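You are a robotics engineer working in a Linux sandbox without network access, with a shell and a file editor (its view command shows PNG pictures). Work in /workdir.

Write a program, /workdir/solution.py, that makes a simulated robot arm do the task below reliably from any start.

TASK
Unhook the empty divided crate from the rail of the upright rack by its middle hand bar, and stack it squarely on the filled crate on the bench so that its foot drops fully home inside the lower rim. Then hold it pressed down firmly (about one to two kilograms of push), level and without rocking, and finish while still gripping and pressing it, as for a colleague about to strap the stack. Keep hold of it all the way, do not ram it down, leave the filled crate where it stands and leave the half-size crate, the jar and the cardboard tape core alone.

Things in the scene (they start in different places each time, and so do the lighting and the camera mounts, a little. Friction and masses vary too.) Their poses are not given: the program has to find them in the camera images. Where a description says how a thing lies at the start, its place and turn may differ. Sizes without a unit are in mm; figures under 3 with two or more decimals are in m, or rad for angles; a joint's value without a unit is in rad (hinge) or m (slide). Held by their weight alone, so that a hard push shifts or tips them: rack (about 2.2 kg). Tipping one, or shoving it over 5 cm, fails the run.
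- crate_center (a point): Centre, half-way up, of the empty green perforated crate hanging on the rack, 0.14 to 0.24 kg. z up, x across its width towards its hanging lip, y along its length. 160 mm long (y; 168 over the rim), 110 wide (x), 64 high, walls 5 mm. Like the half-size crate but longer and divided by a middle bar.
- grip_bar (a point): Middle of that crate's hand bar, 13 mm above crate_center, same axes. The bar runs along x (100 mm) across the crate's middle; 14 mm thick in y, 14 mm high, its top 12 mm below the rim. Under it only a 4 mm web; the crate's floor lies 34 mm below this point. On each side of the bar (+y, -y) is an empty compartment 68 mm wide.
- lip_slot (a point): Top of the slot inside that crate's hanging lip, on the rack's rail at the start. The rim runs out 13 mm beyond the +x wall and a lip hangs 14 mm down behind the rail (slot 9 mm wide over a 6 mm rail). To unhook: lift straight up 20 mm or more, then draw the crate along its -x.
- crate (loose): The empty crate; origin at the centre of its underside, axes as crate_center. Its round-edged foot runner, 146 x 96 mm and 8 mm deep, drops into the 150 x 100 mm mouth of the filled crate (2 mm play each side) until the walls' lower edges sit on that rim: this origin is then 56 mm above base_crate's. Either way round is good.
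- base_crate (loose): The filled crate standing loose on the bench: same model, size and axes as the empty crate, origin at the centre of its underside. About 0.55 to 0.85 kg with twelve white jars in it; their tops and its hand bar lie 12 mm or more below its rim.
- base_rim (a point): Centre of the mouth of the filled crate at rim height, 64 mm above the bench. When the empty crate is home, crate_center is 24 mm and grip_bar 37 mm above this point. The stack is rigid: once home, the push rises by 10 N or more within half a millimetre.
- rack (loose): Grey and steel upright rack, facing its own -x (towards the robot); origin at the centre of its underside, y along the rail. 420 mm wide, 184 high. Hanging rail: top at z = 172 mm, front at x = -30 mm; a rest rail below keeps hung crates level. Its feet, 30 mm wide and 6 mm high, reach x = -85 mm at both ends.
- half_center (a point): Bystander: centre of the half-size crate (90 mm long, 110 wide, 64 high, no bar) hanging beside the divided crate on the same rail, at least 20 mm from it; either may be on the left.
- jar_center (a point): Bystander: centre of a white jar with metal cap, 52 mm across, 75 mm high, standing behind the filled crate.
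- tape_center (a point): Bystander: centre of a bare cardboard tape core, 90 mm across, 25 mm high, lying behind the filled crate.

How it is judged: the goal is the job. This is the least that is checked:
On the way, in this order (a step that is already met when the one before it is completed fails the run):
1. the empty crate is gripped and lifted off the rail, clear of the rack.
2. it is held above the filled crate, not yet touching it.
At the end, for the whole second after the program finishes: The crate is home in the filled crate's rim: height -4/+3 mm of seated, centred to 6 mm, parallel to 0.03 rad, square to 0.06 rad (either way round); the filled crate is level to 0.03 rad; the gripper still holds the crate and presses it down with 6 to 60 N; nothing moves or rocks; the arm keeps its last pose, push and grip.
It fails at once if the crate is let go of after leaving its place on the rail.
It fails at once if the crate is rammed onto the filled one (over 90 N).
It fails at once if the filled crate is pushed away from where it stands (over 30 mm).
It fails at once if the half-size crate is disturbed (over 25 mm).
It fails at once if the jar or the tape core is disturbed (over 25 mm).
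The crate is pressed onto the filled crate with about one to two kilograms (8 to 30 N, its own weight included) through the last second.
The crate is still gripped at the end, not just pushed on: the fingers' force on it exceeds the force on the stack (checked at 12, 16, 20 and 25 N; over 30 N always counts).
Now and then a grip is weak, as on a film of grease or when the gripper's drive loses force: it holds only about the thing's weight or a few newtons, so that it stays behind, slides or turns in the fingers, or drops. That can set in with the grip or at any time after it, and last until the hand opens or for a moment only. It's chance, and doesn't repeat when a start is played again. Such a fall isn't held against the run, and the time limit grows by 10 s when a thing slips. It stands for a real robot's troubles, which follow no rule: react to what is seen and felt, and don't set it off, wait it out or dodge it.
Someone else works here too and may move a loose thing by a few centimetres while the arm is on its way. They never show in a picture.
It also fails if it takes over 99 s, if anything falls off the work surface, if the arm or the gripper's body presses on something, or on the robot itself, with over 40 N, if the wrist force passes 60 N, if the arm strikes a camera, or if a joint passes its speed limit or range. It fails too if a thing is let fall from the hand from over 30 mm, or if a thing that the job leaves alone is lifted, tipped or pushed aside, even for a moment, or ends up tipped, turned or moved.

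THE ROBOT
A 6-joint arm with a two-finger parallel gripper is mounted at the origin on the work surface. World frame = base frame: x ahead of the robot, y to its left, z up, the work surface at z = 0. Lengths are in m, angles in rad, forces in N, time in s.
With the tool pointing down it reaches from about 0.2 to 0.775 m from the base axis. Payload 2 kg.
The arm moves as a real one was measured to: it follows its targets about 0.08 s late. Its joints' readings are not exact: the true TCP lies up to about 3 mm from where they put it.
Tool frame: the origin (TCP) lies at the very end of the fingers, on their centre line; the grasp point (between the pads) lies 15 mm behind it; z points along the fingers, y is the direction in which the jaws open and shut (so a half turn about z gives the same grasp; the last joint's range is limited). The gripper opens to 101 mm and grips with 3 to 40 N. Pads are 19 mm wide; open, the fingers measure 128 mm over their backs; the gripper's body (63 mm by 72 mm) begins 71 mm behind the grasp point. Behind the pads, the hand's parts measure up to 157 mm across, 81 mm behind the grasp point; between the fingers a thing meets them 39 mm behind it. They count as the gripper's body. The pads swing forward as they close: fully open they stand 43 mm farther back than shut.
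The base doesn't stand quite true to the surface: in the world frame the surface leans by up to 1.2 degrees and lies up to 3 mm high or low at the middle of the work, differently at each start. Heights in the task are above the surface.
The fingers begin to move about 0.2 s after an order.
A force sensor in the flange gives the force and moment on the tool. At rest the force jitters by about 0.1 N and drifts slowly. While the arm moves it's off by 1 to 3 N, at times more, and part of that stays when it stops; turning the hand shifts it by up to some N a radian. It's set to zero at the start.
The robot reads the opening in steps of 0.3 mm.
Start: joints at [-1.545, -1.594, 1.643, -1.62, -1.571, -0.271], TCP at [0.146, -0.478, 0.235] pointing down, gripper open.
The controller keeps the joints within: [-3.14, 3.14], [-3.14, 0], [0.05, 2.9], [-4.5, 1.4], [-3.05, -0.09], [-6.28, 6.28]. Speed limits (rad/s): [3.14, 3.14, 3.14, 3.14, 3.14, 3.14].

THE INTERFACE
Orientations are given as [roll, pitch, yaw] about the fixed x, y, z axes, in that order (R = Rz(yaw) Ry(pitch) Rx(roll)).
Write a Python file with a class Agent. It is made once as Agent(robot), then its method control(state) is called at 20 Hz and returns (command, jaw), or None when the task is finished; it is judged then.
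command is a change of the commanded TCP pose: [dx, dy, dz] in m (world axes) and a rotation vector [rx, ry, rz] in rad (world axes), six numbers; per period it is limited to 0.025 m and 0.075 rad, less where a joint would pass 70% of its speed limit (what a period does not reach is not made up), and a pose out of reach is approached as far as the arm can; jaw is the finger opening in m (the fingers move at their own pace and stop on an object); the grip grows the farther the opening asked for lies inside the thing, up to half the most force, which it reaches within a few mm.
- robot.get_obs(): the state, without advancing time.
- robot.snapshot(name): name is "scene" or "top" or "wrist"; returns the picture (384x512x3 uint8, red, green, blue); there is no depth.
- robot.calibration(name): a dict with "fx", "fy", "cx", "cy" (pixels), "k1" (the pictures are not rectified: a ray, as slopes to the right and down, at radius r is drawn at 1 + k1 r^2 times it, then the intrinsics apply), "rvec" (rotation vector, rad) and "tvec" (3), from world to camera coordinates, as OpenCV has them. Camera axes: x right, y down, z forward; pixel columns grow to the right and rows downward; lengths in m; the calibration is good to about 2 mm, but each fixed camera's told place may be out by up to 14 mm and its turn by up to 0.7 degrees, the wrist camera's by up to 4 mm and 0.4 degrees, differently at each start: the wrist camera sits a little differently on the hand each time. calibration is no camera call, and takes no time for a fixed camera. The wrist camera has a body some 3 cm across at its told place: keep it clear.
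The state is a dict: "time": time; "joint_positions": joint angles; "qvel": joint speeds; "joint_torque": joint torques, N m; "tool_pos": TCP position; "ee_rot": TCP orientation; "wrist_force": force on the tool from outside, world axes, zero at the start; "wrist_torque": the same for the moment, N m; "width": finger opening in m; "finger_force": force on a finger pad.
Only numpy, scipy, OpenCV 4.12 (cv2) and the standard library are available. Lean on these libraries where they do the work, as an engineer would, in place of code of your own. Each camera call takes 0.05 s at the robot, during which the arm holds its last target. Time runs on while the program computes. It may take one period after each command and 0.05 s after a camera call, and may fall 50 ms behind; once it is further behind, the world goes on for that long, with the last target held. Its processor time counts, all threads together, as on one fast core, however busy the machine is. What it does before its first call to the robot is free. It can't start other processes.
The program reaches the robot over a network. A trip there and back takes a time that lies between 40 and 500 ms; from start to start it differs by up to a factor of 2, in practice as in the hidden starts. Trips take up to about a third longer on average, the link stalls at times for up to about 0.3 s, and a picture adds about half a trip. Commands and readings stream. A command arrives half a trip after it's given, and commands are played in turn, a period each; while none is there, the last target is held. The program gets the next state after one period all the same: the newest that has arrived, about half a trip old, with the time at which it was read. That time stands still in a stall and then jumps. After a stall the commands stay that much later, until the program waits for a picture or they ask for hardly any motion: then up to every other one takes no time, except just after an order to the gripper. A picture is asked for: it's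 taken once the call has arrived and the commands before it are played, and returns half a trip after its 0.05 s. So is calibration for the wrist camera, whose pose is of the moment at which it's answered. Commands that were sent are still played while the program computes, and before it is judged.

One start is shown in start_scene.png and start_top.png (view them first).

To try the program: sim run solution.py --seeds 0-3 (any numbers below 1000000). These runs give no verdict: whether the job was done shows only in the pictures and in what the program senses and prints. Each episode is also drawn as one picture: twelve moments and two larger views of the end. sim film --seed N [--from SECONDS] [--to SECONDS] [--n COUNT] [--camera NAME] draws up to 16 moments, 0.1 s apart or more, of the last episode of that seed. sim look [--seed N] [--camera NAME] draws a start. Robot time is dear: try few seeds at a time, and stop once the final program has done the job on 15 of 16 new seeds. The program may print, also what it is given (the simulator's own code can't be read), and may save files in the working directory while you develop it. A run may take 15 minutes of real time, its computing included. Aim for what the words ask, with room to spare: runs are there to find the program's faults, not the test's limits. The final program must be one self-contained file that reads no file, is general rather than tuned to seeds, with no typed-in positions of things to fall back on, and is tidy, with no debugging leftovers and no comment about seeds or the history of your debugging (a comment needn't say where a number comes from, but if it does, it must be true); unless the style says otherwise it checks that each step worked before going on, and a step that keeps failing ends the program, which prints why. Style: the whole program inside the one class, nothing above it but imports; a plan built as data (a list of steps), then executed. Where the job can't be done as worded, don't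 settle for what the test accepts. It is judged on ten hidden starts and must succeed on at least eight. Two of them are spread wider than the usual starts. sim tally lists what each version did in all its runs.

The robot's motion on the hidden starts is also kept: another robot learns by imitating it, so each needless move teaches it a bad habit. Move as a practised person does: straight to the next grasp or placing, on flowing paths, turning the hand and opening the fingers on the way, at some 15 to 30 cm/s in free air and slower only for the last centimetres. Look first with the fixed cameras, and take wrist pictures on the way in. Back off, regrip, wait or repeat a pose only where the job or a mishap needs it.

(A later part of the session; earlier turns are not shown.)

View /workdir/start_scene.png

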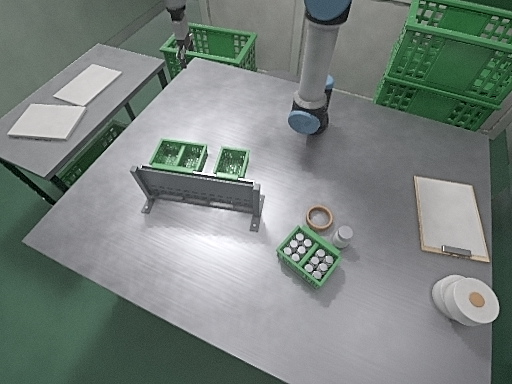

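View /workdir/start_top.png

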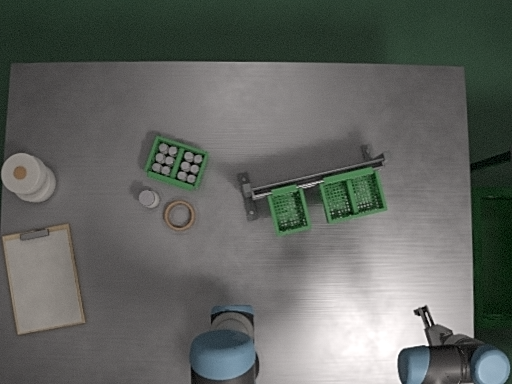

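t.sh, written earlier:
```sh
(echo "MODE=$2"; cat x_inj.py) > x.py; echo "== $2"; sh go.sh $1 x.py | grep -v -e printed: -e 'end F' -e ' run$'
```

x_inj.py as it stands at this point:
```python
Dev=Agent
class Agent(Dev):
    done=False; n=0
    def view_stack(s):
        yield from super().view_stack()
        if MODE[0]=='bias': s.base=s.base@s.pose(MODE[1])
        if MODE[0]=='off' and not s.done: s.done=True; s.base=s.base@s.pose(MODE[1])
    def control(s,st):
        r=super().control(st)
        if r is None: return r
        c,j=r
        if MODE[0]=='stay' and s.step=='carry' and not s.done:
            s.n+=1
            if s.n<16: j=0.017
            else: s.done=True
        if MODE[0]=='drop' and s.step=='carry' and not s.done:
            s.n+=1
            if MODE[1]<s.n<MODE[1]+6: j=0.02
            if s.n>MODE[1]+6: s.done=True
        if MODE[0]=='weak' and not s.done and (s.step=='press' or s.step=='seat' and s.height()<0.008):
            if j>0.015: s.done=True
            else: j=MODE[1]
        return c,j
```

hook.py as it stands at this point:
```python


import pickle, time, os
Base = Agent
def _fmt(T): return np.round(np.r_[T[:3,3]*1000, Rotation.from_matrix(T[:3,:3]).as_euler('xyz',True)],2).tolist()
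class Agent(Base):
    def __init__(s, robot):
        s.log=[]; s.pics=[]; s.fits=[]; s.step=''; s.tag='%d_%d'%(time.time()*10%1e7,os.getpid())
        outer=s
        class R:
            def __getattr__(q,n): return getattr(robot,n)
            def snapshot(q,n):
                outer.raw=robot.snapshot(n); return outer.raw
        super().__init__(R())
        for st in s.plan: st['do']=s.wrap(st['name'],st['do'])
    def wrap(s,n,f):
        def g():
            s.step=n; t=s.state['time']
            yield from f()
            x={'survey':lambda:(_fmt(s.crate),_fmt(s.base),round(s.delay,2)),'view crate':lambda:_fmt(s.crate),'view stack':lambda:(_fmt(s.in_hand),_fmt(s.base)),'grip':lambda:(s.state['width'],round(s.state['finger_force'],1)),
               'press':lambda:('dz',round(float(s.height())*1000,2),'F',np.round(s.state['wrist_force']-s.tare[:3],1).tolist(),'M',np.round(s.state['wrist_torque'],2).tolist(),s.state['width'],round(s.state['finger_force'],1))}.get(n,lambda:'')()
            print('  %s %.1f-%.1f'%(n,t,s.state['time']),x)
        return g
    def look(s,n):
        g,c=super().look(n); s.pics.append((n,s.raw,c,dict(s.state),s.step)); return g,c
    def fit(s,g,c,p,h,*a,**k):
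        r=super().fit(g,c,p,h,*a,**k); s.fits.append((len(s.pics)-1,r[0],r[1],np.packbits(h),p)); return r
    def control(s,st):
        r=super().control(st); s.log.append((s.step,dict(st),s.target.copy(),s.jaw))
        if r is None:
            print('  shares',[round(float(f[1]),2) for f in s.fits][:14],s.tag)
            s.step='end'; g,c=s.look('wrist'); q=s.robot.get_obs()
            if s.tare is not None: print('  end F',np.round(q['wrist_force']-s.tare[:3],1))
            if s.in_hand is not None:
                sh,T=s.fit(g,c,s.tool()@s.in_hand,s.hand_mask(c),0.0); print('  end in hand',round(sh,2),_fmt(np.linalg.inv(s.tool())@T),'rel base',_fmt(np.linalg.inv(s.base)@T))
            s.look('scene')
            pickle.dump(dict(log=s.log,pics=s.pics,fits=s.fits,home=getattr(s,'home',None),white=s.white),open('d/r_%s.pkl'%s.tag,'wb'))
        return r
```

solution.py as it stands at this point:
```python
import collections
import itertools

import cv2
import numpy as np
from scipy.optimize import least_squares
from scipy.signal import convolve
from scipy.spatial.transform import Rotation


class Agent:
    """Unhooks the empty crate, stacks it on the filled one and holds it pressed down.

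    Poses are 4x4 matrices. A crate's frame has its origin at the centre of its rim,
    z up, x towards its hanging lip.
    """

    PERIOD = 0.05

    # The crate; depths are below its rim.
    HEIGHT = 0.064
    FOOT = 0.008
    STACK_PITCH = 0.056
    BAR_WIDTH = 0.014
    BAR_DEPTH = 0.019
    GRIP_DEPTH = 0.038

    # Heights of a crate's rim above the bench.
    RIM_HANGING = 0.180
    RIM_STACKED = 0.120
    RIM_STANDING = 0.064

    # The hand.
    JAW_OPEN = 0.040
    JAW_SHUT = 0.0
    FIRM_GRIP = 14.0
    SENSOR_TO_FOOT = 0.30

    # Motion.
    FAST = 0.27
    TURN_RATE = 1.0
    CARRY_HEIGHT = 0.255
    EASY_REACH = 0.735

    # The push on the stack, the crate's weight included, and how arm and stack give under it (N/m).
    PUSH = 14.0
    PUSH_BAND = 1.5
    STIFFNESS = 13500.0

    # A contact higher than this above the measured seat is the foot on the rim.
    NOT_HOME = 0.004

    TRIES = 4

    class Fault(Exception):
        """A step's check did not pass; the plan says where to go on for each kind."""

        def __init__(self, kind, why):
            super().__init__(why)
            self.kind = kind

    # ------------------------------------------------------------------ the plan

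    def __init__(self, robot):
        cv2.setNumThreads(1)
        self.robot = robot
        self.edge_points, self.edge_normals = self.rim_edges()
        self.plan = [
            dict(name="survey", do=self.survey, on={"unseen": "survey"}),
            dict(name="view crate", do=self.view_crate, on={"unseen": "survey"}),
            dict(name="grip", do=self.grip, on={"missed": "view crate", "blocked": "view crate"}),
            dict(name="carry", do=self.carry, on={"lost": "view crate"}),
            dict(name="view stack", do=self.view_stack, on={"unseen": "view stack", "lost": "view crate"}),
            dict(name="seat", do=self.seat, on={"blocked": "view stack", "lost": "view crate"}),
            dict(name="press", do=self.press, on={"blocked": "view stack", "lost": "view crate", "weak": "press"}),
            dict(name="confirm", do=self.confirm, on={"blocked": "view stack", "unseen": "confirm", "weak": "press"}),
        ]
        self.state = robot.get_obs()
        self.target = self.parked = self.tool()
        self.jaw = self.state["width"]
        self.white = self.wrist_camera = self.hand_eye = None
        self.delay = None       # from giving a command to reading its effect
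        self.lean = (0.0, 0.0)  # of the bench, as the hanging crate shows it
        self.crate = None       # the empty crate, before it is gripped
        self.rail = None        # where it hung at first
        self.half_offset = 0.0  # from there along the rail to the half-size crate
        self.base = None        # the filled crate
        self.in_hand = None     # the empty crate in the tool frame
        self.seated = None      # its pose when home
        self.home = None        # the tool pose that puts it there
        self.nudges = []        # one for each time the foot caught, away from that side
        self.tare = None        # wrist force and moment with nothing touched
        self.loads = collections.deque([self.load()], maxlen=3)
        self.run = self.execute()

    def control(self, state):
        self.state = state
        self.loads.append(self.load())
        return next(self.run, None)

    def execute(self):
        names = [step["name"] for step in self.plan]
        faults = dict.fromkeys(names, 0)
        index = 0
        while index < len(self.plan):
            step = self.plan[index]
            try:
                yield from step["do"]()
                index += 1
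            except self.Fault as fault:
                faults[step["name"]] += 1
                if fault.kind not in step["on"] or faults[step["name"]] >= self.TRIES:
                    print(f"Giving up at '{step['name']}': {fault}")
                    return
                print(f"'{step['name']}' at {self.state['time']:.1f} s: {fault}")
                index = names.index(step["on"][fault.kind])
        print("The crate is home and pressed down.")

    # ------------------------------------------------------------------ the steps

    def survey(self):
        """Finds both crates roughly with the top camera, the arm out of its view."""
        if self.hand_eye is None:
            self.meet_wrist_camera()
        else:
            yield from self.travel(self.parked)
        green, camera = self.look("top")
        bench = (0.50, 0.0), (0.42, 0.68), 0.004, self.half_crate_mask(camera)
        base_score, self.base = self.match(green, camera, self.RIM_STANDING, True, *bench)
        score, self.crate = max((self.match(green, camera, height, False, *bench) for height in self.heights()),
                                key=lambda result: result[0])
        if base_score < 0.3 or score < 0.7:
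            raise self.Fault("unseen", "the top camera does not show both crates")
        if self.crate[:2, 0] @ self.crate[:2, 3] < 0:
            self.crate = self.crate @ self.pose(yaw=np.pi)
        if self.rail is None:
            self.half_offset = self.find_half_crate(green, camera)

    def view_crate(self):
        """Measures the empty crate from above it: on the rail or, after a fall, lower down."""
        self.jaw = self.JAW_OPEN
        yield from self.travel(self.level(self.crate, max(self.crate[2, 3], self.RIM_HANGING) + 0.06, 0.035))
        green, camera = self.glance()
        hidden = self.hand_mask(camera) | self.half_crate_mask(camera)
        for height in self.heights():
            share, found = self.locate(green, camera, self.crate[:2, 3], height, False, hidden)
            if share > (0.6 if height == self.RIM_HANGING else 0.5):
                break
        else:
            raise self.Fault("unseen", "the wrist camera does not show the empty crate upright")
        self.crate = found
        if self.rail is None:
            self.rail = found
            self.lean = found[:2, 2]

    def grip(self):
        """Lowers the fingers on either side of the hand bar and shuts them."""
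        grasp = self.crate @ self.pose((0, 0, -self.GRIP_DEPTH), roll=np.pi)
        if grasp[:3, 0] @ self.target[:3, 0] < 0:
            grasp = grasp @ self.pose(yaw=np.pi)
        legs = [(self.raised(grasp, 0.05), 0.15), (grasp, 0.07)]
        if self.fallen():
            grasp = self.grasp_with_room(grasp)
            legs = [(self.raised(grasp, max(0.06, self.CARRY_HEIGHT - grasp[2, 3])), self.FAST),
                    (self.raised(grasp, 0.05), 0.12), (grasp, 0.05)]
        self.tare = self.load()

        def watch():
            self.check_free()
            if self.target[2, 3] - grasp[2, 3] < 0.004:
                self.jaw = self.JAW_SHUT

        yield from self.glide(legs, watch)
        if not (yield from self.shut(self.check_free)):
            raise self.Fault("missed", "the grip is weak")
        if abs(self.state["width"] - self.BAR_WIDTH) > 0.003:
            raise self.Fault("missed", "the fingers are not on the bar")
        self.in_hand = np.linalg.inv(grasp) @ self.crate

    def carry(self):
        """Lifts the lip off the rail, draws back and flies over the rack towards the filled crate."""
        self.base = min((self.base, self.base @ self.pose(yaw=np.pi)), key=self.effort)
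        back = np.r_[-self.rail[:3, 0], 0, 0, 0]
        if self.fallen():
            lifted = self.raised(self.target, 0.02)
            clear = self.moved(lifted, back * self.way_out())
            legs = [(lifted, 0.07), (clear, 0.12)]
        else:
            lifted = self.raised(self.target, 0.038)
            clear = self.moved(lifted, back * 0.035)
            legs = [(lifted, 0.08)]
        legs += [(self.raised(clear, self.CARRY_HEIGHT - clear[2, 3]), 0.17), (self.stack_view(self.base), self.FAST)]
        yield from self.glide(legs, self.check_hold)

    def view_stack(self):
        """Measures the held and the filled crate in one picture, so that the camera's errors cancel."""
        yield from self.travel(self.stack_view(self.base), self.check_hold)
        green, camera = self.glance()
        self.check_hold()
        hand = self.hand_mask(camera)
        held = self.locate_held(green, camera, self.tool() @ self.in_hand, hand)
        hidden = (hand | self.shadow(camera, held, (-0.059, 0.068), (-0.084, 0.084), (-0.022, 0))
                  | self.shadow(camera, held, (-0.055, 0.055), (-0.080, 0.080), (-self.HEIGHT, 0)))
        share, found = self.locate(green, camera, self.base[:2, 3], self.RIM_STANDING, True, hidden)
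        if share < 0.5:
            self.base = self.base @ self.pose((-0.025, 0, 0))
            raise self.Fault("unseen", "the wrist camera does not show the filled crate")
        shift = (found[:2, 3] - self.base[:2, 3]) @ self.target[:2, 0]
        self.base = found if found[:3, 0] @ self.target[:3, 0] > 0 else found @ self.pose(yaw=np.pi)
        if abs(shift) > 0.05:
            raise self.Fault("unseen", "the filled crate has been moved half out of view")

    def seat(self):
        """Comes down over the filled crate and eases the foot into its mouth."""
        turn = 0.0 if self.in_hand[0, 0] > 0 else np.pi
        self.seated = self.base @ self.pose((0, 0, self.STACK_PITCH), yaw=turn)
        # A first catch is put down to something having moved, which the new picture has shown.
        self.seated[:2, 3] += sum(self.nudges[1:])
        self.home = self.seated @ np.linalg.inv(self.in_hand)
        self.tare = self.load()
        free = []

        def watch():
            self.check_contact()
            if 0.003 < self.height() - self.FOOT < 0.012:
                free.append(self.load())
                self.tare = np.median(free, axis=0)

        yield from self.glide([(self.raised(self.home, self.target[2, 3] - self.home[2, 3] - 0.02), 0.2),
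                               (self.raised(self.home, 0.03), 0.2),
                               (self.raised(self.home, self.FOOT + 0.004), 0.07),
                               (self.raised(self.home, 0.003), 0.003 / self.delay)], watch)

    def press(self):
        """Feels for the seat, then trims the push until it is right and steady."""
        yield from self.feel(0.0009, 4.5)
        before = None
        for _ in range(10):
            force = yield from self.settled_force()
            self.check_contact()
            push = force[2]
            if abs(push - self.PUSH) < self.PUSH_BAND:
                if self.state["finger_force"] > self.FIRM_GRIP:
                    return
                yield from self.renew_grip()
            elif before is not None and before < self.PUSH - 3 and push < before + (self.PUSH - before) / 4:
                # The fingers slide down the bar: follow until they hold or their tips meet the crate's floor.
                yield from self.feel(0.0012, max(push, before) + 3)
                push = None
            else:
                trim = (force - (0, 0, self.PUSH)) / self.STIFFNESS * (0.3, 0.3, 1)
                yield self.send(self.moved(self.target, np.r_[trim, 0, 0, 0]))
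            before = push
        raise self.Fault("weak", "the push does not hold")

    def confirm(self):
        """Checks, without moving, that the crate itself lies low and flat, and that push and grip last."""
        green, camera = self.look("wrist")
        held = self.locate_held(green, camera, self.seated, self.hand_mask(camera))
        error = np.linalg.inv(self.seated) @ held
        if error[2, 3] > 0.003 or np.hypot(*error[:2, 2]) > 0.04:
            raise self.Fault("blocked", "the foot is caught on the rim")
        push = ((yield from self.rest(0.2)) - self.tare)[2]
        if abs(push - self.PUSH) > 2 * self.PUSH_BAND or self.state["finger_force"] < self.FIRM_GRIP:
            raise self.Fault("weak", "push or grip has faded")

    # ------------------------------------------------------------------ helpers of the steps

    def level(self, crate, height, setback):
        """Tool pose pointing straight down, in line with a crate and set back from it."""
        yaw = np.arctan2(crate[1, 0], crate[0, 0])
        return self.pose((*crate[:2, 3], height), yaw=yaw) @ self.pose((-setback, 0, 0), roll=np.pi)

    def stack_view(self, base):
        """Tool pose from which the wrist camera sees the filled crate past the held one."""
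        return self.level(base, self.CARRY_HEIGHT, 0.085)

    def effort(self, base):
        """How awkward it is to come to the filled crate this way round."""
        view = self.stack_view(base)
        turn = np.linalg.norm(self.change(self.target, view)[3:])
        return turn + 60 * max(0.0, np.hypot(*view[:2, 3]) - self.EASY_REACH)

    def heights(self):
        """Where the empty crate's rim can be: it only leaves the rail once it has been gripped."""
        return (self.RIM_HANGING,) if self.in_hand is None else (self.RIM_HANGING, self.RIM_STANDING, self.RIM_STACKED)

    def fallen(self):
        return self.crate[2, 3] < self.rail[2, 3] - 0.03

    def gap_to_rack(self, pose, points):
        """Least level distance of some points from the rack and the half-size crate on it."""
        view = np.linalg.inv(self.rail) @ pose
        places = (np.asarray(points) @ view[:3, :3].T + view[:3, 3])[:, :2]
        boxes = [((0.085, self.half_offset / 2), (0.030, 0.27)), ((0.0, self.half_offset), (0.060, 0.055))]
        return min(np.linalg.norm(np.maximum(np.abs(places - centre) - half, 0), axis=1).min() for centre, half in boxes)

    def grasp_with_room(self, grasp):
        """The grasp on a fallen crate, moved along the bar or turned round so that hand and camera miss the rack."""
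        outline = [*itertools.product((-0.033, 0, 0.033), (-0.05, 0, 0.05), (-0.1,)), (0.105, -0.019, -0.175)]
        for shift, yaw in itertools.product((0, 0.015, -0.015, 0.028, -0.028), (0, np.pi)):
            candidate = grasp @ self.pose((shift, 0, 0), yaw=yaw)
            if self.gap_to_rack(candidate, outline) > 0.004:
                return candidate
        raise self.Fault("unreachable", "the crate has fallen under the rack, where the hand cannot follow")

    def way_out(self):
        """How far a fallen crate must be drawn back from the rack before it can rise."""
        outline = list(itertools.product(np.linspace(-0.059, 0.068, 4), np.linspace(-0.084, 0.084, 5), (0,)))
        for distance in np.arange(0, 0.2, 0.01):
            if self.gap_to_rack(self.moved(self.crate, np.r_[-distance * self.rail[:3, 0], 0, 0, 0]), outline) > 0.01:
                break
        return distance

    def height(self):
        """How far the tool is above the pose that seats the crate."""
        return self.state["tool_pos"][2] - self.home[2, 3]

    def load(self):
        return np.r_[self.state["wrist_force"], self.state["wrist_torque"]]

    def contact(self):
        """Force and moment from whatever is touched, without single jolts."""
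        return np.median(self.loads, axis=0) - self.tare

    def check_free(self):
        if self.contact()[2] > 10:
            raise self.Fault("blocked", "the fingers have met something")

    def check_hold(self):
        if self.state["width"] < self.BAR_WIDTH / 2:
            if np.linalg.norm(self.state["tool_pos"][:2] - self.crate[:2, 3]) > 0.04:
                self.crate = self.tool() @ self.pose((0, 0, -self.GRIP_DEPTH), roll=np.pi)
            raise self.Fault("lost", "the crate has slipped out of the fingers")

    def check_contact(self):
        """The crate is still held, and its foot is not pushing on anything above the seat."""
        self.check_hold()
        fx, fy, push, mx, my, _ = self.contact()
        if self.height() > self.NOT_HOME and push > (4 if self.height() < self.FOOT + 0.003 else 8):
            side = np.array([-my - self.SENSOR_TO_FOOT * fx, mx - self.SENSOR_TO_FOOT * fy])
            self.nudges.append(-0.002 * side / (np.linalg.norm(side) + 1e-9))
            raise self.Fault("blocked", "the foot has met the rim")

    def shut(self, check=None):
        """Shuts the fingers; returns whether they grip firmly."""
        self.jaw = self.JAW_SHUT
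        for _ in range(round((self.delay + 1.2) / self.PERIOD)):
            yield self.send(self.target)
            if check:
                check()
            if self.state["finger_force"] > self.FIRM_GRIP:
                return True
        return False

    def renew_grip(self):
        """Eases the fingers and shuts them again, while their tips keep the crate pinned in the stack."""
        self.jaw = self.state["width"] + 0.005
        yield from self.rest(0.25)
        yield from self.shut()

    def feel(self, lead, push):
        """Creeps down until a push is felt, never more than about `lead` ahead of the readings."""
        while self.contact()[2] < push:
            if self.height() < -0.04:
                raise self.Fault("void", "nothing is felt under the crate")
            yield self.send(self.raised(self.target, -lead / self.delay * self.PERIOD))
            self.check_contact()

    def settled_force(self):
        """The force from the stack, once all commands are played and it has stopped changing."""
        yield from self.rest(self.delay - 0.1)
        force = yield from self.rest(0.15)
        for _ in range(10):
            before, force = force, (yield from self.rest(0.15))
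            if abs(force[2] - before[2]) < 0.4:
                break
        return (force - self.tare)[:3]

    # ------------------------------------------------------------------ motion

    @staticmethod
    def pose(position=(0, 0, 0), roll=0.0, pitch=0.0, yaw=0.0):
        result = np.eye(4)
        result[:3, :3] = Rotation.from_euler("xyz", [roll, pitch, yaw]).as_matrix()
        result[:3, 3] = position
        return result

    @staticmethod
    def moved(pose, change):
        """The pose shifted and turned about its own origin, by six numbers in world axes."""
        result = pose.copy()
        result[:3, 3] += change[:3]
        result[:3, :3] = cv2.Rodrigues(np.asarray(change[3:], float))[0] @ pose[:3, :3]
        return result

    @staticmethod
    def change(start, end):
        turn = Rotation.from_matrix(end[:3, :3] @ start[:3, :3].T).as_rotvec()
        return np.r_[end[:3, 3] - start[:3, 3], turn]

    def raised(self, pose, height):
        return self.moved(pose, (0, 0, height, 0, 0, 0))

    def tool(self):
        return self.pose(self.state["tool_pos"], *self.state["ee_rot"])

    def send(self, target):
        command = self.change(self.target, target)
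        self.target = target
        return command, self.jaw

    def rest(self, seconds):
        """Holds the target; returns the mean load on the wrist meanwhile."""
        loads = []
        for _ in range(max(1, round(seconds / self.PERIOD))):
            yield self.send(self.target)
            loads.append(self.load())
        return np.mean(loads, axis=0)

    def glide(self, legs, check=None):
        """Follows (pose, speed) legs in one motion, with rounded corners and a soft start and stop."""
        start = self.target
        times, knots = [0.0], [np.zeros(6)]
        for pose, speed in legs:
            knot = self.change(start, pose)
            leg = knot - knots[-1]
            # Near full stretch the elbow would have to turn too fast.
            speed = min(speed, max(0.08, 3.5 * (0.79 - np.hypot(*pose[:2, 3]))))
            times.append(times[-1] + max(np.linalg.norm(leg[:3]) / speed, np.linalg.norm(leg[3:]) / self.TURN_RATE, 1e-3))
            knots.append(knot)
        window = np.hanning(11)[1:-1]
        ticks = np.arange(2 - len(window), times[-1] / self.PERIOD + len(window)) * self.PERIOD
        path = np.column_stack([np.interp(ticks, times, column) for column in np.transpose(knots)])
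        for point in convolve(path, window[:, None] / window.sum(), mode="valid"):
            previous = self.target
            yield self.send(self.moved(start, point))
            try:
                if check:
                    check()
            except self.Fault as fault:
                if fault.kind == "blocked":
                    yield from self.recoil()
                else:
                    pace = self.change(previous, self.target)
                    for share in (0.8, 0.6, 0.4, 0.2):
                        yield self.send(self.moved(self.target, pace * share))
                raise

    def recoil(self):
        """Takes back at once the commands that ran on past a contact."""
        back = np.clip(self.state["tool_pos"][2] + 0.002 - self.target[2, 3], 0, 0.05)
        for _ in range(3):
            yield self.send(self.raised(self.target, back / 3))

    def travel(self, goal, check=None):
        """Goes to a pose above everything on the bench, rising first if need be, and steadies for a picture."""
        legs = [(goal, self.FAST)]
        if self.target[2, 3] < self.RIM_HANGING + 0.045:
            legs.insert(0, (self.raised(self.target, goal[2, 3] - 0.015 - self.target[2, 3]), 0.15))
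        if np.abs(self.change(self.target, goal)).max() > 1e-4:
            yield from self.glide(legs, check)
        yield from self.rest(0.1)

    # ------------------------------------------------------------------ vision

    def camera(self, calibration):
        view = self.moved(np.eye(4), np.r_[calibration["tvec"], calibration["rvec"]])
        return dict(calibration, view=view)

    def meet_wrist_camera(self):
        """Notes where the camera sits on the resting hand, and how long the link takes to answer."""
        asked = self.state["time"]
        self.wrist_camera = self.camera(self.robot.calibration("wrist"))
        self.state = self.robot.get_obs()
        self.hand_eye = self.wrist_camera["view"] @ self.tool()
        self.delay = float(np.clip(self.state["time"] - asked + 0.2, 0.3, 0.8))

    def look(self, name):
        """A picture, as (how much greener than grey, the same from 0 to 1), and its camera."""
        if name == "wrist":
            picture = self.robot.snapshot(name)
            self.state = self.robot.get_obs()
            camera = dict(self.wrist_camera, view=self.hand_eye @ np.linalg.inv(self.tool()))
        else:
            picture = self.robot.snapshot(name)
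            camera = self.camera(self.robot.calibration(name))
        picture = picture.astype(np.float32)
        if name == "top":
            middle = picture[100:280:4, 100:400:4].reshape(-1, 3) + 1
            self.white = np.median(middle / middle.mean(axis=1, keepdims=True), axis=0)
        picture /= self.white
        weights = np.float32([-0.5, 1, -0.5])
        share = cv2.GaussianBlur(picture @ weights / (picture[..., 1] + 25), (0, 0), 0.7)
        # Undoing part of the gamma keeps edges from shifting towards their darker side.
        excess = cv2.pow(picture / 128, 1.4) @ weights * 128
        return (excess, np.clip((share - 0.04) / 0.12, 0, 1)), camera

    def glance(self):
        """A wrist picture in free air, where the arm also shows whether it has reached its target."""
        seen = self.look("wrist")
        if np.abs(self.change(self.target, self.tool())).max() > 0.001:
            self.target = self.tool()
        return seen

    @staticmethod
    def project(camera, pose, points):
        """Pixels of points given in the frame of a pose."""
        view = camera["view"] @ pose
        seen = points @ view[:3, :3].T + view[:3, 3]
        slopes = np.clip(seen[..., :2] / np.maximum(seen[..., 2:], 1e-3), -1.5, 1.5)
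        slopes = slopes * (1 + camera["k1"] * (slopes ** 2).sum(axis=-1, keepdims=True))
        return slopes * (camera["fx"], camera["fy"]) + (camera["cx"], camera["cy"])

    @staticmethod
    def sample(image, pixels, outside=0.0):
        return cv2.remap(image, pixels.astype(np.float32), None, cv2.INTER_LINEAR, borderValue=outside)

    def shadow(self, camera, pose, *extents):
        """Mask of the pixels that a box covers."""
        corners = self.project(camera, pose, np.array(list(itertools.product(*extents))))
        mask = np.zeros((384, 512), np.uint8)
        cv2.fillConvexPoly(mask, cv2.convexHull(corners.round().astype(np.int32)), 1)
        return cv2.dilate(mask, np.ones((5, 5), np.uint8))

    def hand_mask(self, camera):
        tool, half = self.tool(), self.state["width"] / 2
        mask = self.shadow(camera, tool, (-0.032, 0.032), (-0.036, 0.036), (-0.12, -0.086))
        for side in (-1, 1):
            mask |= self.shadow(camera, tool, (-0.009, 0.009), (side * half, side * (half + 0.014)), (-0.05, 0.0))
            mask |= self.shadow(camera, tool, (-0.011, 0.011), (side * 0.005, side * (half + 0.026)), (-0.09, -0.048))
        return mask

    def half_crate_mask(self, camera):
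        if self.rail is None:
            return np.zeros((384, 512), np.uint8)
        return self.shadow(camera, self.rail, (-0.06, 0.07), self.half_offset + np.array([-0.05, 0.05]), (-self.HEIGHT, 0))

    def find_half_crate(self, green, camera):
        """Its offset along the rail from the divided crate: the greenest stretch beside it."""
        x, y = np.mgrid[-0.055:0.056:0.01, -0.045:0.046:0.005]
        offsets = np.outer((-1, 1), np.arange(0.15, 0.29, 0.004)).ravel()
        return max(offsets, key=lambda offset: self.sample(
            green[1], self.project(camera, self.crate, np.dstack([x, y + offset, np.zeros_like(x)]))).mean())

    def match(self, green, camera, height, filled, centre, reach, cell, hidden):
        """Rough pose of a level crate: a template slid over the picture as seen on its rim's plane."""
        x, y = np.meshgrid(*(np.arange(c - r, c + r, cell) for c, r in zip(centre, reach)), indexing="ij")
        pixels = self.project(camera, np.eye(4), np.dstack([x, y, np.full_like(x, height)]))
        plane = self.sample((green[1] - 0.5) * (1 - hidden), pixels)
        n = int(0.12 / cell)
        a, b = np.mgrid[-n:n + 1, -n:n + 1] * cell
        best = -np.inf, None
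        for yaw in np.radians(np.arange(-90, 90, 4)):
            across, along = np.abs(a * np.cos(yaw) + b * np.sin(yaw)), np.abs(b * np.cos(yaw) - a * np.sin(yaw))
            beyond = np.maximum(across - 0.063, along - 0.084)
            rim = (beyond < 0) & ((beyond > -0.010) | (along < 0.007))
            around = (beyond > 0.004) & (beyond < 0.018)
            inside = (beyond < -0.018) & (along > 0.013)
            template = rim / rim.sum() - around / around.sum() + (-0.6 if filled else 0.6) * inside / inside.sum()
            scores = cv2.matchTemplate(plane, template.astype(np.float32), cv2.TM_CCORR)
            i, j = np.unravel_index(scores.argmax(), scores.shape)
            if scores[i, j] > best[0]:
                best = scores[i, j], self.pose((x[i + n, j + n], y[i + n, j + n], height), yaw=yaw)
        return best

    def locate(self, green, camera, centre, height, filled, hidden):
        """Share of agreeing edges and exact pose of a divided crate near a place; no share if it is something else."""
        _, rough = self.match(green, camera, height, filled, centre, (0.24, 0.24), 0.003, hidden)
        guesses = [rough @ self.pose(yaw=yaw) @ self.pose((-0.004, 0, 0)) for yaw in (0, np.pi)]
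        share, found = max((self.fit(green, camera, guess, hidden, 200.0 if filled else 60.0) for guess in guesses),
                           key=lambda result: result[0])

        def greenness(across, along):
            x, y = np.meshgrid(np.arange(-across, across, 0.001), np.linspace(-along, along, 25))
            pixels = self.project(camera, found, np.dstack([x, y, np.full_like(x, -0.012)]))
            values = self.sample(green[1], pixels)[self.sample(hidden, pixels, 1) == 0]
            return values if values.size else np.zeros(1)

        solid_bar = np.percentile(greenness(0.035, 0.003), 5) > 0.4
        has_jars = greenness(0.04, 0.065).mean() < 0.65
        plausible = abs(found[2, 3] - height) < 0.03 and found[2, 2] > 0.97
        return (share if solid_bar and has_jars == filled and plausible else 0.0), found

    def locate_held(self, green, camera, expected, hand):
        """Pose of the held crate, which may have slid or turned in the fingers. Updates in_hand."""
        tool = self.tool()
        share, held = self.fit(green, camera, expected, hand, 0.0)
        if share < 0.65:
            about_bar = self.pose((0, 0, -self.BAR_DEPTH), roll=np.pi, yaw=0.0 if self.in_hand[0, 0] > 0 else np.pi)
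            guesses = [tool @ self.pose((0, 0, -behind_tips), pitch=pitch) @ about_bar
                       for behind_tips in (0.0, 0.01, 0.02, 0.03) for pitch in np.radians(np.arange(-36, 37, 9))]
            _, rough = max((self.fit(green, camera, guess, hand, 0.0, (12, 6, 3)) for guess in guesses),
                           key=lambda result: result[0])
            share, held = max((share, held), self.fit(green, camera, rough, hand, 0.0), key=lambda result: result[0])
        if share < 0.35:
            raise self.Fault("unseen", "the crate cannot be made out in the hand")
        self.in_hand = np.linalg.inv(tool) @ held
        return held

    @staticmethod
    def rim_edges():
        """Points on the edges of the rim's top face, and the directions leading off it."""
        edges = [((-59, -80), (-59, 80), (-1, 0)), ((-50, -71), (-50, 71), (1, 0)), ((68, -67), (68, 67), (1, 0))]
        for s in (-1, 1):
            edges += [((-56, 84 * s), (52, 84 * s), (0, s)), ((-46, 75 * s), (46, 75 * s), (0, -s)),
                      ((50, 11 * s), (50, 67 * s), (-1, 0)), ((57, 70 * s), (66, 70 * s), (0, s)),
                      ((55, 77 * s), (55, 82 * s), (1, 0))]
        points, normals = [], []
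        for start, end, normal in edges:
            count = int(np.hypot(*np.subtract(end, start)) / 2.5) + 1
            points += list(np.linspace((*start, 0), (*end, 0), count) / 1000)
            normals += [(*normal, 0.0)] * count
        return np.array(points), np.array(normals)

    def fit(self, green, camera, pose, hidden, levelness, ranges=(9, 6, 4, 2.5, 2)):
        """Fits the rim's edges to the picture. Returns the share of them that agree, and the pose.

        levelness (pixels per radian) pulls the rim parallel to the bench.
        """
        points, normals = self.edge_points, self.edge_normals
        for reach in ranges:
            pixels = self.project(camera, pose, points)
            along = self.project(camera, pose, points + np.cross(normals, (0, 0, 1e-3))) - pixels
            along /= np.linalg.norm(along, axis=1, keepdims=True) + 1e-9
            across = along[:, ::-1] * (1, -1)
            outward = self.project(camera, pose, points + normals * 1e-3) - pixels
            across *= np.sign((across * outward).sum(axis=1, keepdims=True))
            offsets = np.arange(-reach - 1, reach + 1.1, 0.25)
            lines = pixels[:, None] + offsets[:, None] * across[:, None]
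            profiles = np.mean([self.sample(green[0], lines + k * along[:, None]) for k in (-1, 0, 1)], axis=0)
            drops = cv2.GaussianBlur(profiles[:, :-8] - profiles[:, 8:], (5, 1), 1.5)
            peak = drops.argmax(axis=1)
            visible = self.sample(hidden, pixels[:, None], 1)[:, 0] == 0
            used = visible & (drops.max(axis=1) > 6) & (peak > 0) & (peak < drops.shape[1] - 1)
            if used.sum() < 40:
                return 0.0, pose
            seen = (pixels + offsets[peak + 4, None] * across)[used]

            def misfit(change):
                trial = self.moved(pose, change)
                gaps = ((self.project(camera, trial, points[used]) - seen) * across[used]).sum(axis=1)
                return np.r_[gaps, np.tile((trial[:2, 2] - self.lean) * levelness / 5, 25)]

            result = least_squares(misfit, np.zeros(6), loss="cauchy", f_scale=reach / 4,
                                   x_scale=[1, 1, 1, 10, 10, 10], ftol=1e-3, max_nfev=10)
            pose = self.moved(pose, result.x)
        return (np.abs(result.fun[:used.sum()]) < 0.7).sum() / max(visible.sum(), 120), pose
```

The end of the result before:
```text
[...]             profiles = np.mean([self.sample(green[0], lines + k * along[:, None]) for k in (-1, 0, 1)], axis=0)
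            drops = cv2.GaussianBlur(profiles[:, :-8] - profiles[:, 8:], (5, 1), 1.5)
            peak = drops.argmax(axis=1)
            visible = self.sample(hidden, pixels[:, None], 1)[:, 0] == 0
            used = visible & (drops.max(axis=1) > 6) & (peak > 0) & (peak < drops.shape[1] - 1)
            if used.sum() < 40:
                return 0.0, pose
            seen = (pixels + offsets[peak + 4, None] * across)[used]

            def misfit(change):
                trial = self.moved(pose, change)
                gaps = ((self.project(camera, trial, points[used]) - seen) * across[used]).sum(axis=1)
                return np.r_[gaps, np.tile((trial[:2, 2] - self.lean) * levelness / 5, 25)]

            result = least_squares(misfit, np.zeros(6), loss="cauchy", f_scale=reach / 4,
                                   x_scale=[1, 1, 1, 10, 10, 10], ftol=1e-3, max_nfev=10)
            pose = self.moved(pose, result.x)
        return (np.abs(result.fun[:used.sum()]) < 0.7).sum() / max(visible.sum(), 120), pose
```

```bash
cd /workdir; python3 - <<'E'
import glob,pickle,numpy as np
np.set_printoptions(precision=2,suppress=True,linewidth=200,floatmode='fixed',sign='+')
D=pickle.load(open(sorted(glob.glob('d/r_*'))[-1],'rb'));H=D['home'];a=np.radians(-56);Rb=np.array([[np.cos(a),-np.sin(a),0],[np.sin(a),np.cos(a),0],[0,0,1]])
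t=None
for step,s,T,j in D['log']:
    if step in('survey','view crate','grip','carry'):continue
    h=(s['tool_pos'][2]-H[2,3])*1e3;W=np.r_[Rb.T@s['wrist_force'],Rb.T@s['wrist_torque']]
    if 10<h<13 and step=='seat': t=W
    if h<10 and t is not None and (W-t)[2]>1.5:
        w=W-t;print(step,'%.2f'%s['time'],Rb.T@(s['tool_pos']-H[:3,3])*1e3,w,np.array([-w[4]-.3*w[0],w[3]-.3*w[1]])/w[2]*1e3)
E
```

```text
seat 12.99 [-5.33 -2.81 +5.83] [-0.89 -0.79 +1.72 -0.07 +0.31 -0.05] [-26.24 +99.25]
seat 13.04 [-5.32 -2.83 +5.51] [-1.46 -1.47 +3.37 -0.30 +0.44 -0.08] [ -2.12 +40.70]
seat 13.09 [-5.25 -2.83 +5.24] [-1.04 -1.58 +3.92 -0.35 +0.45 -0.05] [-33.97 +31.42]
press 13.14 [-5.20 -2.84 +4.95] [-0.89 -1.94 +4.84 -0.42 +0.44 -0.04] [-36.27 +33.68]
view stack 13.19 [-5.14 -2.83 +4.68] [-0.93 -2.42 +5.87 -0.44 +0.46 -0.02] [-31.16 +48.65]
view stack 13.24 [-5.09 -2.82 +4.40] [-1.03 -2.78 +6.43 -0.45 +0.47 +0.00] [-24.73 +60.49]
view stack 13.29 [-5.05 -2.81 +4.16] [-1.21 -2.76 +7.06 -0.46 +0.46 +0.02] [-13.77 +51.41]
view stack 13.34 [-5.01 -2.80 +3.94] [-1.26 -2.80 +6.96 -0.47 +0.45 -0.00] [-10.77 +53.19]
view stack 13.39 [-4.98 -2.81 +3.77] [-1.25 -2.74 +7.24 -0.51 +0.39 +0.02] [ -2.43 +43.42]
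view stack 13.44 [-4.97 -2.81 +3.64] [-1.39 -2.74 +7.10 -0.49 +0.41 +0.00] [ +1.47 +46.64]
view stack 13.49 [-4.96 -2.81 +3.58] [-1.28 -2.97 +7.40 -0.50 +0.42 +0.02] [ -4.60 +52.73]
view stack 13.54 [-4.96 -2.80 +3.56] [-0.99 -2.70 +7.56 -0.49 +0.44 +0.01] [-19.39 +42.19]
view stack 13.59 [-4.95 -2.80 +3.55] [-0.99 -2.84 +8.02 -0.51 +0.46 -0.00] [-20.47 +43.01]
view stack 13.64 [-4.94 -2.79 +3.54] [-1.08 -2.84 +8.06 -0.53 +0.45 +0.01] [-16.04 +40.43]
view stack 13.69 [-4.99 -2.81 +3.62] [-0.46 -2.04 +6.26 -0.33 +0.28 +0.01] [-22.72 +45.00]
view stack 13.74 [-5.05 -2.83 +4.06] [-0.32 -2.08 +3.58 -0.34 +0.15 +0.03] [-16.73 +78.51]
seat 18.59 [-4.59 -1.73 +5.66] [-0.85 -1.08 +2.42 -0.26 +0.26 -0.05] [ -1.84 +27.30]
seat 18.64 [-4.57 -1.76 +5.39] [-1.45 -1.44 +4.23 -0.39 +0.43 -0.05] [+1.83 +9.95]
seat 18.69 [-4.51 -1.75 +5.12] [-1.25 -1.64 +4.94 -0.43 +0.42 -0.05] [ -8.11 +13.20]
seat 18.74 [-4.45 -1.74 +4.84] [-1.59 -1.31 +5.42 -0.44 +0.40 -0.04] [+14.85  -9.41]
seat 18.79 [-4.40 -1.72 +4.56] [-1.13 -2.28 +6.03 -0.46 +0.42 -0.02] [-14.38 +36.52]
view stack 18.84 [-4.35 -1.71 +4.30] [-1.31 -2.18 +6.97 -0.48 +0.42 +0.01] [ -4.31 +24.08]
view stack 18.89 [-4.32 -1.70 +4.07] [-1.06 -2.55 +7.43 -0.47 +0.42 -0.01] [-13.83 +39.32]
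view stack 18.94 [-4.30 -1.70 +3.88] [-1.23 -2.59 +7.51 -0.48 +0.43 +0.02] [ -7.33 +39.16]
view stack 18.99 [-4.27 -1.70 +3.75] [-1.32 -2.61 +8.04 -0.50 +0.43 +0.02] [ -4.32 +35.79]
view stack 19.04 [-4.27 -1.69 +3.68] [-0.98 -2.62 +8.03 -0.49 +0.41 -0.00] [-14.68 +36.23]
view stack 19.09 [-4.26 -1.69 +3.65] [-1.24 -2.80 +7.80 -0.50 +0.41 +0.02] [ -5.45 +44.05]
view stack 19.14 [-4.31 -1.71 +3.76] [-0.56 -1.95 +5.90 -0.28 +0.25 +0.02] [-13.60 +50.96]
view stack 19.19 [-4.37 -1.75 +4.44] [-0.26 -1.21 +2.83 -0.40 +0.15 +0.05] [-25.56 -14.17]
seat 23.99 [-2.21 -1.69 +7.30] [-1.41 +0.32 +2.13 +0.07 +0.21 -0.01] [+101.10  -11.48]
seat 24.04 [-2.21 -1.62 +7.02] [-1.94 +0.57 +3.06 +0.14 +0.37 -0.02] [+69.53  -9.52]
seat 24.09 [-2.22 -1.54 +6.75] [-2.42 +0.77 +4.10 +0.19 +0.50 -0.03] [+55.48  -9.57]
seat 24.14 [-2.19 -1.48 +6.48] [-2.40 +1.05 +5.18 +0.12 +0.50 -0.04] [+42.54 -37.22]
seat 24.19 [-2.15 -1.43 +6.26] [-3.98 +0.36 +8.84 -0.07 +0.90 -0.04] [+33.73 -20.74]
seat 24.24 [-2.11 -1.38 +6.13] [ -4.85  -0.21 +11.26  -0.31  +1.11  -0.06] [+30.49 -22.04]
view stack 24.29 [-2.00 -1.35 +5.99] [ -4.83  -0.86 +14.34  -0.51  +1.24  -0.06] [+14.63 -17.39]
view stack 24.34 [-1.88 -1.32 +5.88] [ -5.82  -1.14 +16.84  -0.64  +1.40  -0.03] [+20.72 -17.69]
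view stack 24.39 [-1.77 -1.28 +5.76] [ -5.90  -1.97 +19.23  -0.79  +1.45  -0.02] [+16.41 -10.16]
view stack 24.44 [-1.66 -1.23 +5.66] [ -6.44  -2.24 +21.47  -0.90  +1.55  -0.02] [+17.58 -10.65]
view stack 24.49 [-1.58 -1.19 +5.55] [ -6.52  -2.67 +23.13  -0.94  +1.63  -0.03] [+14.17  -6.15]
view stack 24.54 [-1.51 -1.16 +5.47] [ -6.81  -2.78 +24.38  -1.02  +1.65  -0.01] [+15.96  -7.74]
view stack 24.59 [-1.54 -1.19 +5.56] [ -4.80  -1.85 +18.17  -0.70  +1.06  -0.00] [+20.81  -7.68]
view stack 24.64 [-1.76 -1.41 +5.93] [-1.13 -0.39 +3.90 -0.19 +0.17 -0.02] [+44.42 -19.65]
seat 29.64 [-2.82 -0.28 +5.48] [-0.93 -1.79 +3.69 -0.44 +0.44 -0.04] [-41.96 +26.54]
seat 29.69 [-2.78 -0.27 +5.22] [-1.11 -1.55 +3.81 -0.43 +0.35 -0.03] [-3.61 +9.09]
seat 29.74 [-2.71 -0.26 +4.95] [-0.78 -1.73 +4.68 -0.46 +0.34 -0.02] [-23.38 +13.17]
seat 29.79 [-2.64 -0.25 +4.68] [-0.97 -2.50 +5.95 -0.48 +0.35 -0.01] [ -9.64 +45.41]
view stack 29.84 [-2.59 -0.24 +4.41] [-1.09 -2.43 +6.77 -0.49 +0.37 +0.01] [ -6.12 +35.06]
view stack 29.89 [-2.54 -0.22 +4.15] [-1.53 -2.87 +7.29 -0.48 +0.37 +0.03] [+12.41 +52.35]
view stack 29.94 [-2.50 -0.22 +3.91] [-0.93 -2.83 +7.38 -0.50 +0.28 +0.03] [ -0.69 +47.51]
view stack 29.99 [-2.48 -0.22 +3.70] [-1.49 -2.86 +7.69 -0.52 +0.29 +0.01] [+20.77 +43.79]
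view stack 30.04 [-2.46 -0.22 +3.56] [-1.26 -3.22 +7.97 -0.51 +0.29 +0.02] [+11.07 +56.98]
view stack 30.09 [-2.44 -0.22 +3.47] [-1.25 -3.09 +7.96 -0.57 +0.29 +0.01] [+11.09 +44.59]
view stack 30.14 [-2.51 -0.26 +3.57] [-0.61 -2.25 +5.45 -0.29 +0.09 +0.01] [+17.12 +69.52]
view stack 30.19 [-2.58 -0.26 +4.31] [-0.24 -1.59 +2.30 -0.28 +0.01 +0.03] [+24.47 +86.43]
seat 34.94 [-0.08 +0.01 +7.54] [-0.55 +0.26 +1.56 +0.09 +0.18 -0.00] [-10.10  +9.57]
seat 34.99 [-0.08 +0.09 +7.25] [-1.46 +0.79 +2.70 +0.18 +0.32 -0.02] [+41.41 -20.39]
seat 35.04 [-0.09 +0.17 +6.98] [-1.86 +1.55 +3.67 +0.26 +0.47 -0.04] [+22.73 -56.29]
seat 35.09 [-0.09 +0.24 +6.70] [-1.79 +1.28 +4.76 +0.22 +0.48 -0.04] [+11.37 -33.92]
seat 35.14 [-0.04 +0.28 +6.43] [-2.37 +0.93 +7.20 +0.17 +0.70 -0.05] [ +1.05 -15.84]
seat 35.19 [+0.01 +0.35 +6.28] [ -3.99  +0.61 +10.84  -0.09  +1.08  -0.05] [+10.99 -25.30]
```

```bash
cd /workdir; python3 - <<'E'
s=open('solution.py').read()
def rep(a,b):
    global s
    assert a in s,a
    s=s.replace(a,b)
rep("    SENSOR_TO_FOOT = 0.30\n","")
rep("""        self.nudges = []        # one for each time the foot caught, away from that side
        self.tare = None        # wrist force and moment with nothing touched
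        self.loads = collections.deque([self.load()], maxlen=3)
""","""        self.nudge = 0.0        # level correction of the aim, after the foot has caught
        self.tare = None        # wrist force with nothing touched
        self.forces = collections.deque([self.state["wrist_force"]], maxlen=3)
""")
rep("self.loads.append(self.load())",'self.forces.append(state["wrist_force"])')
rep('''    def load(self):
        return np.r_[self.state["wrist_force"], self.state["wrist_torque"]]

    def contact(self):
        """Force and moment from whatever is touched, without single jolts."""
        return np.median(self.loads, axis=0) - self.tare
''','''    def push(self):
        """Upward force from whatever is touched, without single jolts."""
        return (np.median(self.forces, axis=0) - self.tare)[2]
''')
rep("self.load()",'self.state["wrist_force"]')
rep("self.contact()[2]","self.push()")
rep('''        fx, fy, push, mx, my, _ = self.contact()
        if self.height() > self.NOT_HOME and push > (4 if self.height() < self.FOOT + 0.003 else 8):
            side = np.array([-my - self.SENSOR_TO_FOOT * fx, mx - self.SENSOR_TO_FOOT * fy])
            self.nudges.append(-0.002 * side / (np.linalg.norm(side) + 1e-9))
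''','''        limit = 4 if self.height() < self.FOOT + 0.003 else 8
        if self.height() > self.NOT_HOME and self.push() > limit:
''')
rep("(force - self.tare)[:3]","force - self.tare")
rep("mean load on the wrist","mean wrist force"); rep("loads","forces")
rep('''        # A first catch is put down to something having moved, which the new picture has shown.
        self.seated[:2, 3] += sum(self.nudges[1:])
''','''        self.seated[:2, 3] += self.nudge
''')
rep('''        shift = (found[:2, 3] - self.base[:2, 3]) @ self.target[:2, 0]
''','''        shift = found[:2, 3] - self.base[:2, 3]
        if self.seated is not None and np.linalg.norm(shift) < 0.003:
            # A caught foot drags the filled crate a little towards the side on which the aim was off.
            self.nudge -= 2 * shift
''')
rep("if abs(shift) > 0.05:","if abs(shift @ self.target[:2, 0]) > 0.05:")
rep("""        if name == "wrist":
            picture = self.robot.snapshot(name)
            self.state""","""        picture = self.robot.snapshot(name).astype(np.float32)
        if name == "wrist":
            self.state""")
rep("""            picture = self.robot.snapshot(name)
            camera = self.camera(self.robot.calibration(name))
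        picture = picture.astype(np.float32)
        if name == "top":
""","""            camera = self.camera(self.robot.calibration(name))
""")
rep('''"""A picture, as (how much greener than grey, the same from 0 to 1), and its camera."""''','''"""Takes a picture. Returns its greenness (as edge contrast, and from 0 to 1) and its camera.

        The bench in the top picture sets the white balance.
        """''')
rep('''    def feel(self, lead, push):
        """Creeps down until a push is felt, never more than about `lead` ahead of the readings."""
        while self.push() < push:''','''    def feel(self, lead, force):
        """Creeps down until a force is felt, never more than about `lead` ahead of the readings."""
        while self.push() < force:''')
open('solution.py','w').write(s)
t=open('x_inj.py').read().replace("        if MODE[0]=='bias': s.base=s.base@s.pose(MODE[1])\n","")
t+='''    def locate(s,g,c,ce,h,filled,hid):
        sh,T=super().locate(g,c,ce,h,filled,hid)
        if filled and MODE[0]=='bias': T=s.moved(T,np.r_[MODE[1],0,0,0,0])
        return sh,T
'''
open('x_inj.py','w').write(t)
E
sed -i "s/            s.look('scene')/            w=s.white; s.look('scene'); s.white=w/" hook.py
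sh t.sh 21 "('bias',(0.0048,0.0008))"
```

```text
== ('bias',(0.0048,0.0008))
seed 21: ran (24.83 s, 0.37 s of it while the program computed)
  peaks (forces smoothed over 0.04 s; joint_speed as a share of its limit): {'wrist_N': 14.16, 'joint_speed': 0.25}
      survey 0.0-0.2 ([520.0, 164.0, 180.0, 0.0, 0.0, -26.0], [620.0, -136.0, 64.0, 0.0, 0.0, -58.0], 0.4)
      view crate 0.2-4.8 [502.68, 148.47, 178.93, -1.0, 0.33, -26.11]
      grip 4.8-7.0 (0.013348, 17.6)
      carry 7.0-9.3 
      view stack 9.3-10.1 ([-0.5, -0.07, -37.75, 179.11, -0.3, -0.23], [610.6, -149.05, 69.07, -1.01, -0.25, -56.5])
      seat 10.1-13.1 
    'press' at 13.2 s: the foot has met the rim
      view stack 13.2-15.7 ([-0.48, -0.06, -37.8, 179.2, -0.39, -0.23], [611.74, -148.98, 68.96, -0.99, -0.22, -56.21])
      seat 15.7-18.7 
      press 18.7-21.2 ('dz', 0.05, 'F', [-3.7, 2.5, 15.4], 'M', [0.69, 1.4, -0.04], 0.013348, 19.7)
      confirm 21.2-22.1 
    The crate is home and pressed down.
      shares [0.97, 0.65, 0.89, 0.93, 0.58, 0.89, 0.92, 0.67, 0.89] 2149502_26918
      end in hand 0.88 [-0.62, -0.56, -37.91, 178.12, -0.44, -0.27] rel base [-1.11, -1.25, 56.13, -1.03, -0.04, 0.05]
seed 21 drawn, picture: /workdir/pics/film_29_21.png
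```

```bash
cd /workdir; python3 - <<'E'
s=open('solution.py').read()
def rep(a,b):
    global s
    assert a in s,a
    s=s.replace(a,b)
rep('''    def control(self, state):
        self.state = state
''','''    def control(self, state):
        self.fresh = state["time"] > self.state["time"]
        self.state = state
''')
rep('''        self.delay = None  ''','''        self.fresh = True       # false while the link stalls
        self.delay = None  ''')
rep('''        for _ in range(max(1, round(seconds / self.PERIOD))):
            yield self.send(self.target)
            forces.append(self.state["wrist_force"])
''','''        while len(forces) < round(seconds / self.PERIOD):
            yield self.send(self.target)
            if self.fresh:
                forces.append(self.state["wrist_force"])
''')
rep("-lead / self.delay * self.PERIOD))","-lead / self.delay * self.PERIOD * self.fresh))")
rep('''        print("The crate is home and pressed down.")
''','')
rep('''        if error[2, 3] > 0.003 or np.hypot(*error[:2, 2]) > 0.04:
''','''        proud, tilt = error[2, 3], np.hypot(*error[:2, 2])
        if proud > 0.003 or tilt > 0.04:
''')
rep('''            raise self.Fault("weak", "push or grip has faded")
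''','''            raise self.Fault("weak", "push or grip has faded")
        print(f"The crate is home ({1000 * proud:+.1f} mm, {tilt:.3f} rad), pressed with {push:.1f} N "
              f"and gripped with {self.state['finger_force']:.1f} N a pad.")
''')
open('solution.py','w').write(s)
E
sim run solution.py --seeds 100-107
```

```text
seed 100: ran (19.25 s, 0.28 s of it while the program computed)
  peaks (forces smoothed over 0.04 s; joint_speed as a share of its limit): {'wrist_N': 12.07, 'joint_speed': 0.38}
  printed:
    The crate is home (+0.9 mm, 0.011 rad), pressed with 14.0 N and gripped with 19.5 N a pad.
seed 101: ran (18.13 s, 0.28 s of it while the program computed)
  peaks (forces smoothed over 0.04 s; joint_speed as a share of its limit): {'wrist_N': 11.99, 'joint_speed': 0.42}
  printed:
    The crate is home (+0.6 mm, 0.010 rad), pressed with 12.8 N and gripped with 19.2 N a pad.
seed 102: ran (20.99 s, 0.29 s of it while the program computed)
  peaks (forces smoothed over 0.04 s; joint_speed as a share of its limit): {'wrist_N': 14.21, 'joint_speed': 0.35}
  printed:
    The crate is home (+0.3 mm, 0.012 rad), pressed with 15.3 N and gripped with 19.8 N a pad.
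seed 103: ran (18.92 s, 0.29 s of it while the program computed)
  peaks (forces smoothed over 0.04 s; joint_speed as a share of its limit): {'wrist_N': 11.35, 'joint_speed': 0.27}
  printed:
    The crate is home (-0.1 mm, 0.012 rad), pressed with 12.8 N and gripped with 19.5 N a pad.
seed 104: ran (27.22 s, 0.44 s of it while the program computed)
  peaks (forces smoothed over 0.04 s; joint_speed as a share of its limit): {'wrist_N': 11.32, 'joint_speed': 0.29}
  printed:
    'carry' at 8.1 s: the crate has slipped out of the fingers
    'carry' at 12.6 s: the crate has slipped out of the fingers
    The crate is home (+0.0 mm, 0.006 rad), pressed with 13.0 N and gripped with 19.1 N a pad.
seed 105: ran (20.24 s, 0.25 s of it while the program computed)
  peaks (forces smoothed over 0.04 s; joint_speed as a share of its limit): {'wrist_N': 14.76, 'joint_speed': 0.29}
  printed:
    The crate is home (+0.6 mm, 0.006 rad), pressed with 13.6 N and gripped with 19.4 N a pad.
seed 106: ran (18.38 s, 0.28 s of it while the program computed)
  peaks (forces smoothed over 0.04 s; joint_speed as a share of its limit): {'wrist_N': 13.15, 'joint_speed': 0.22}
  printed:
    The crate is home (+0.0 mm, 0.005 rad), pressed with 14.4 N and gripped with 19.4 N a pad.
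seed 107: ran (17.12 s, 0.88 s of it while the program computed)
  peaks (forces smoothed over 0.04 s; joint_speed as a share of its limit): {'wrist_N': 13.43, 'joint_speed': 0.41}
  printed:
    The crate is home (+0.2 mm, 0.006 rad), pressed with 14.7 N and gripped with 19.6 N a pad.
seed 100 drawn, picture: /workdir/pics/film_37_100.png
seed 101 drawn, picture: /workdir/pics/film_37_101.png
seed 102 drawn, picture: /workdir/pics/film_37_102.png
seed 103 drawn, picture: /workdir/pics/film_37_103.png
seed 104 drawn, picture: /workdir/pics/film_37_104.png
seed 105 drawn, picture: /workdir/pics/film_37_105.png
seed 106 drawn, picture: /workdir/pics/film_37_106.png
seed 107 drawn, picture: /workdir/pics/film_37_107.png
8 run
```

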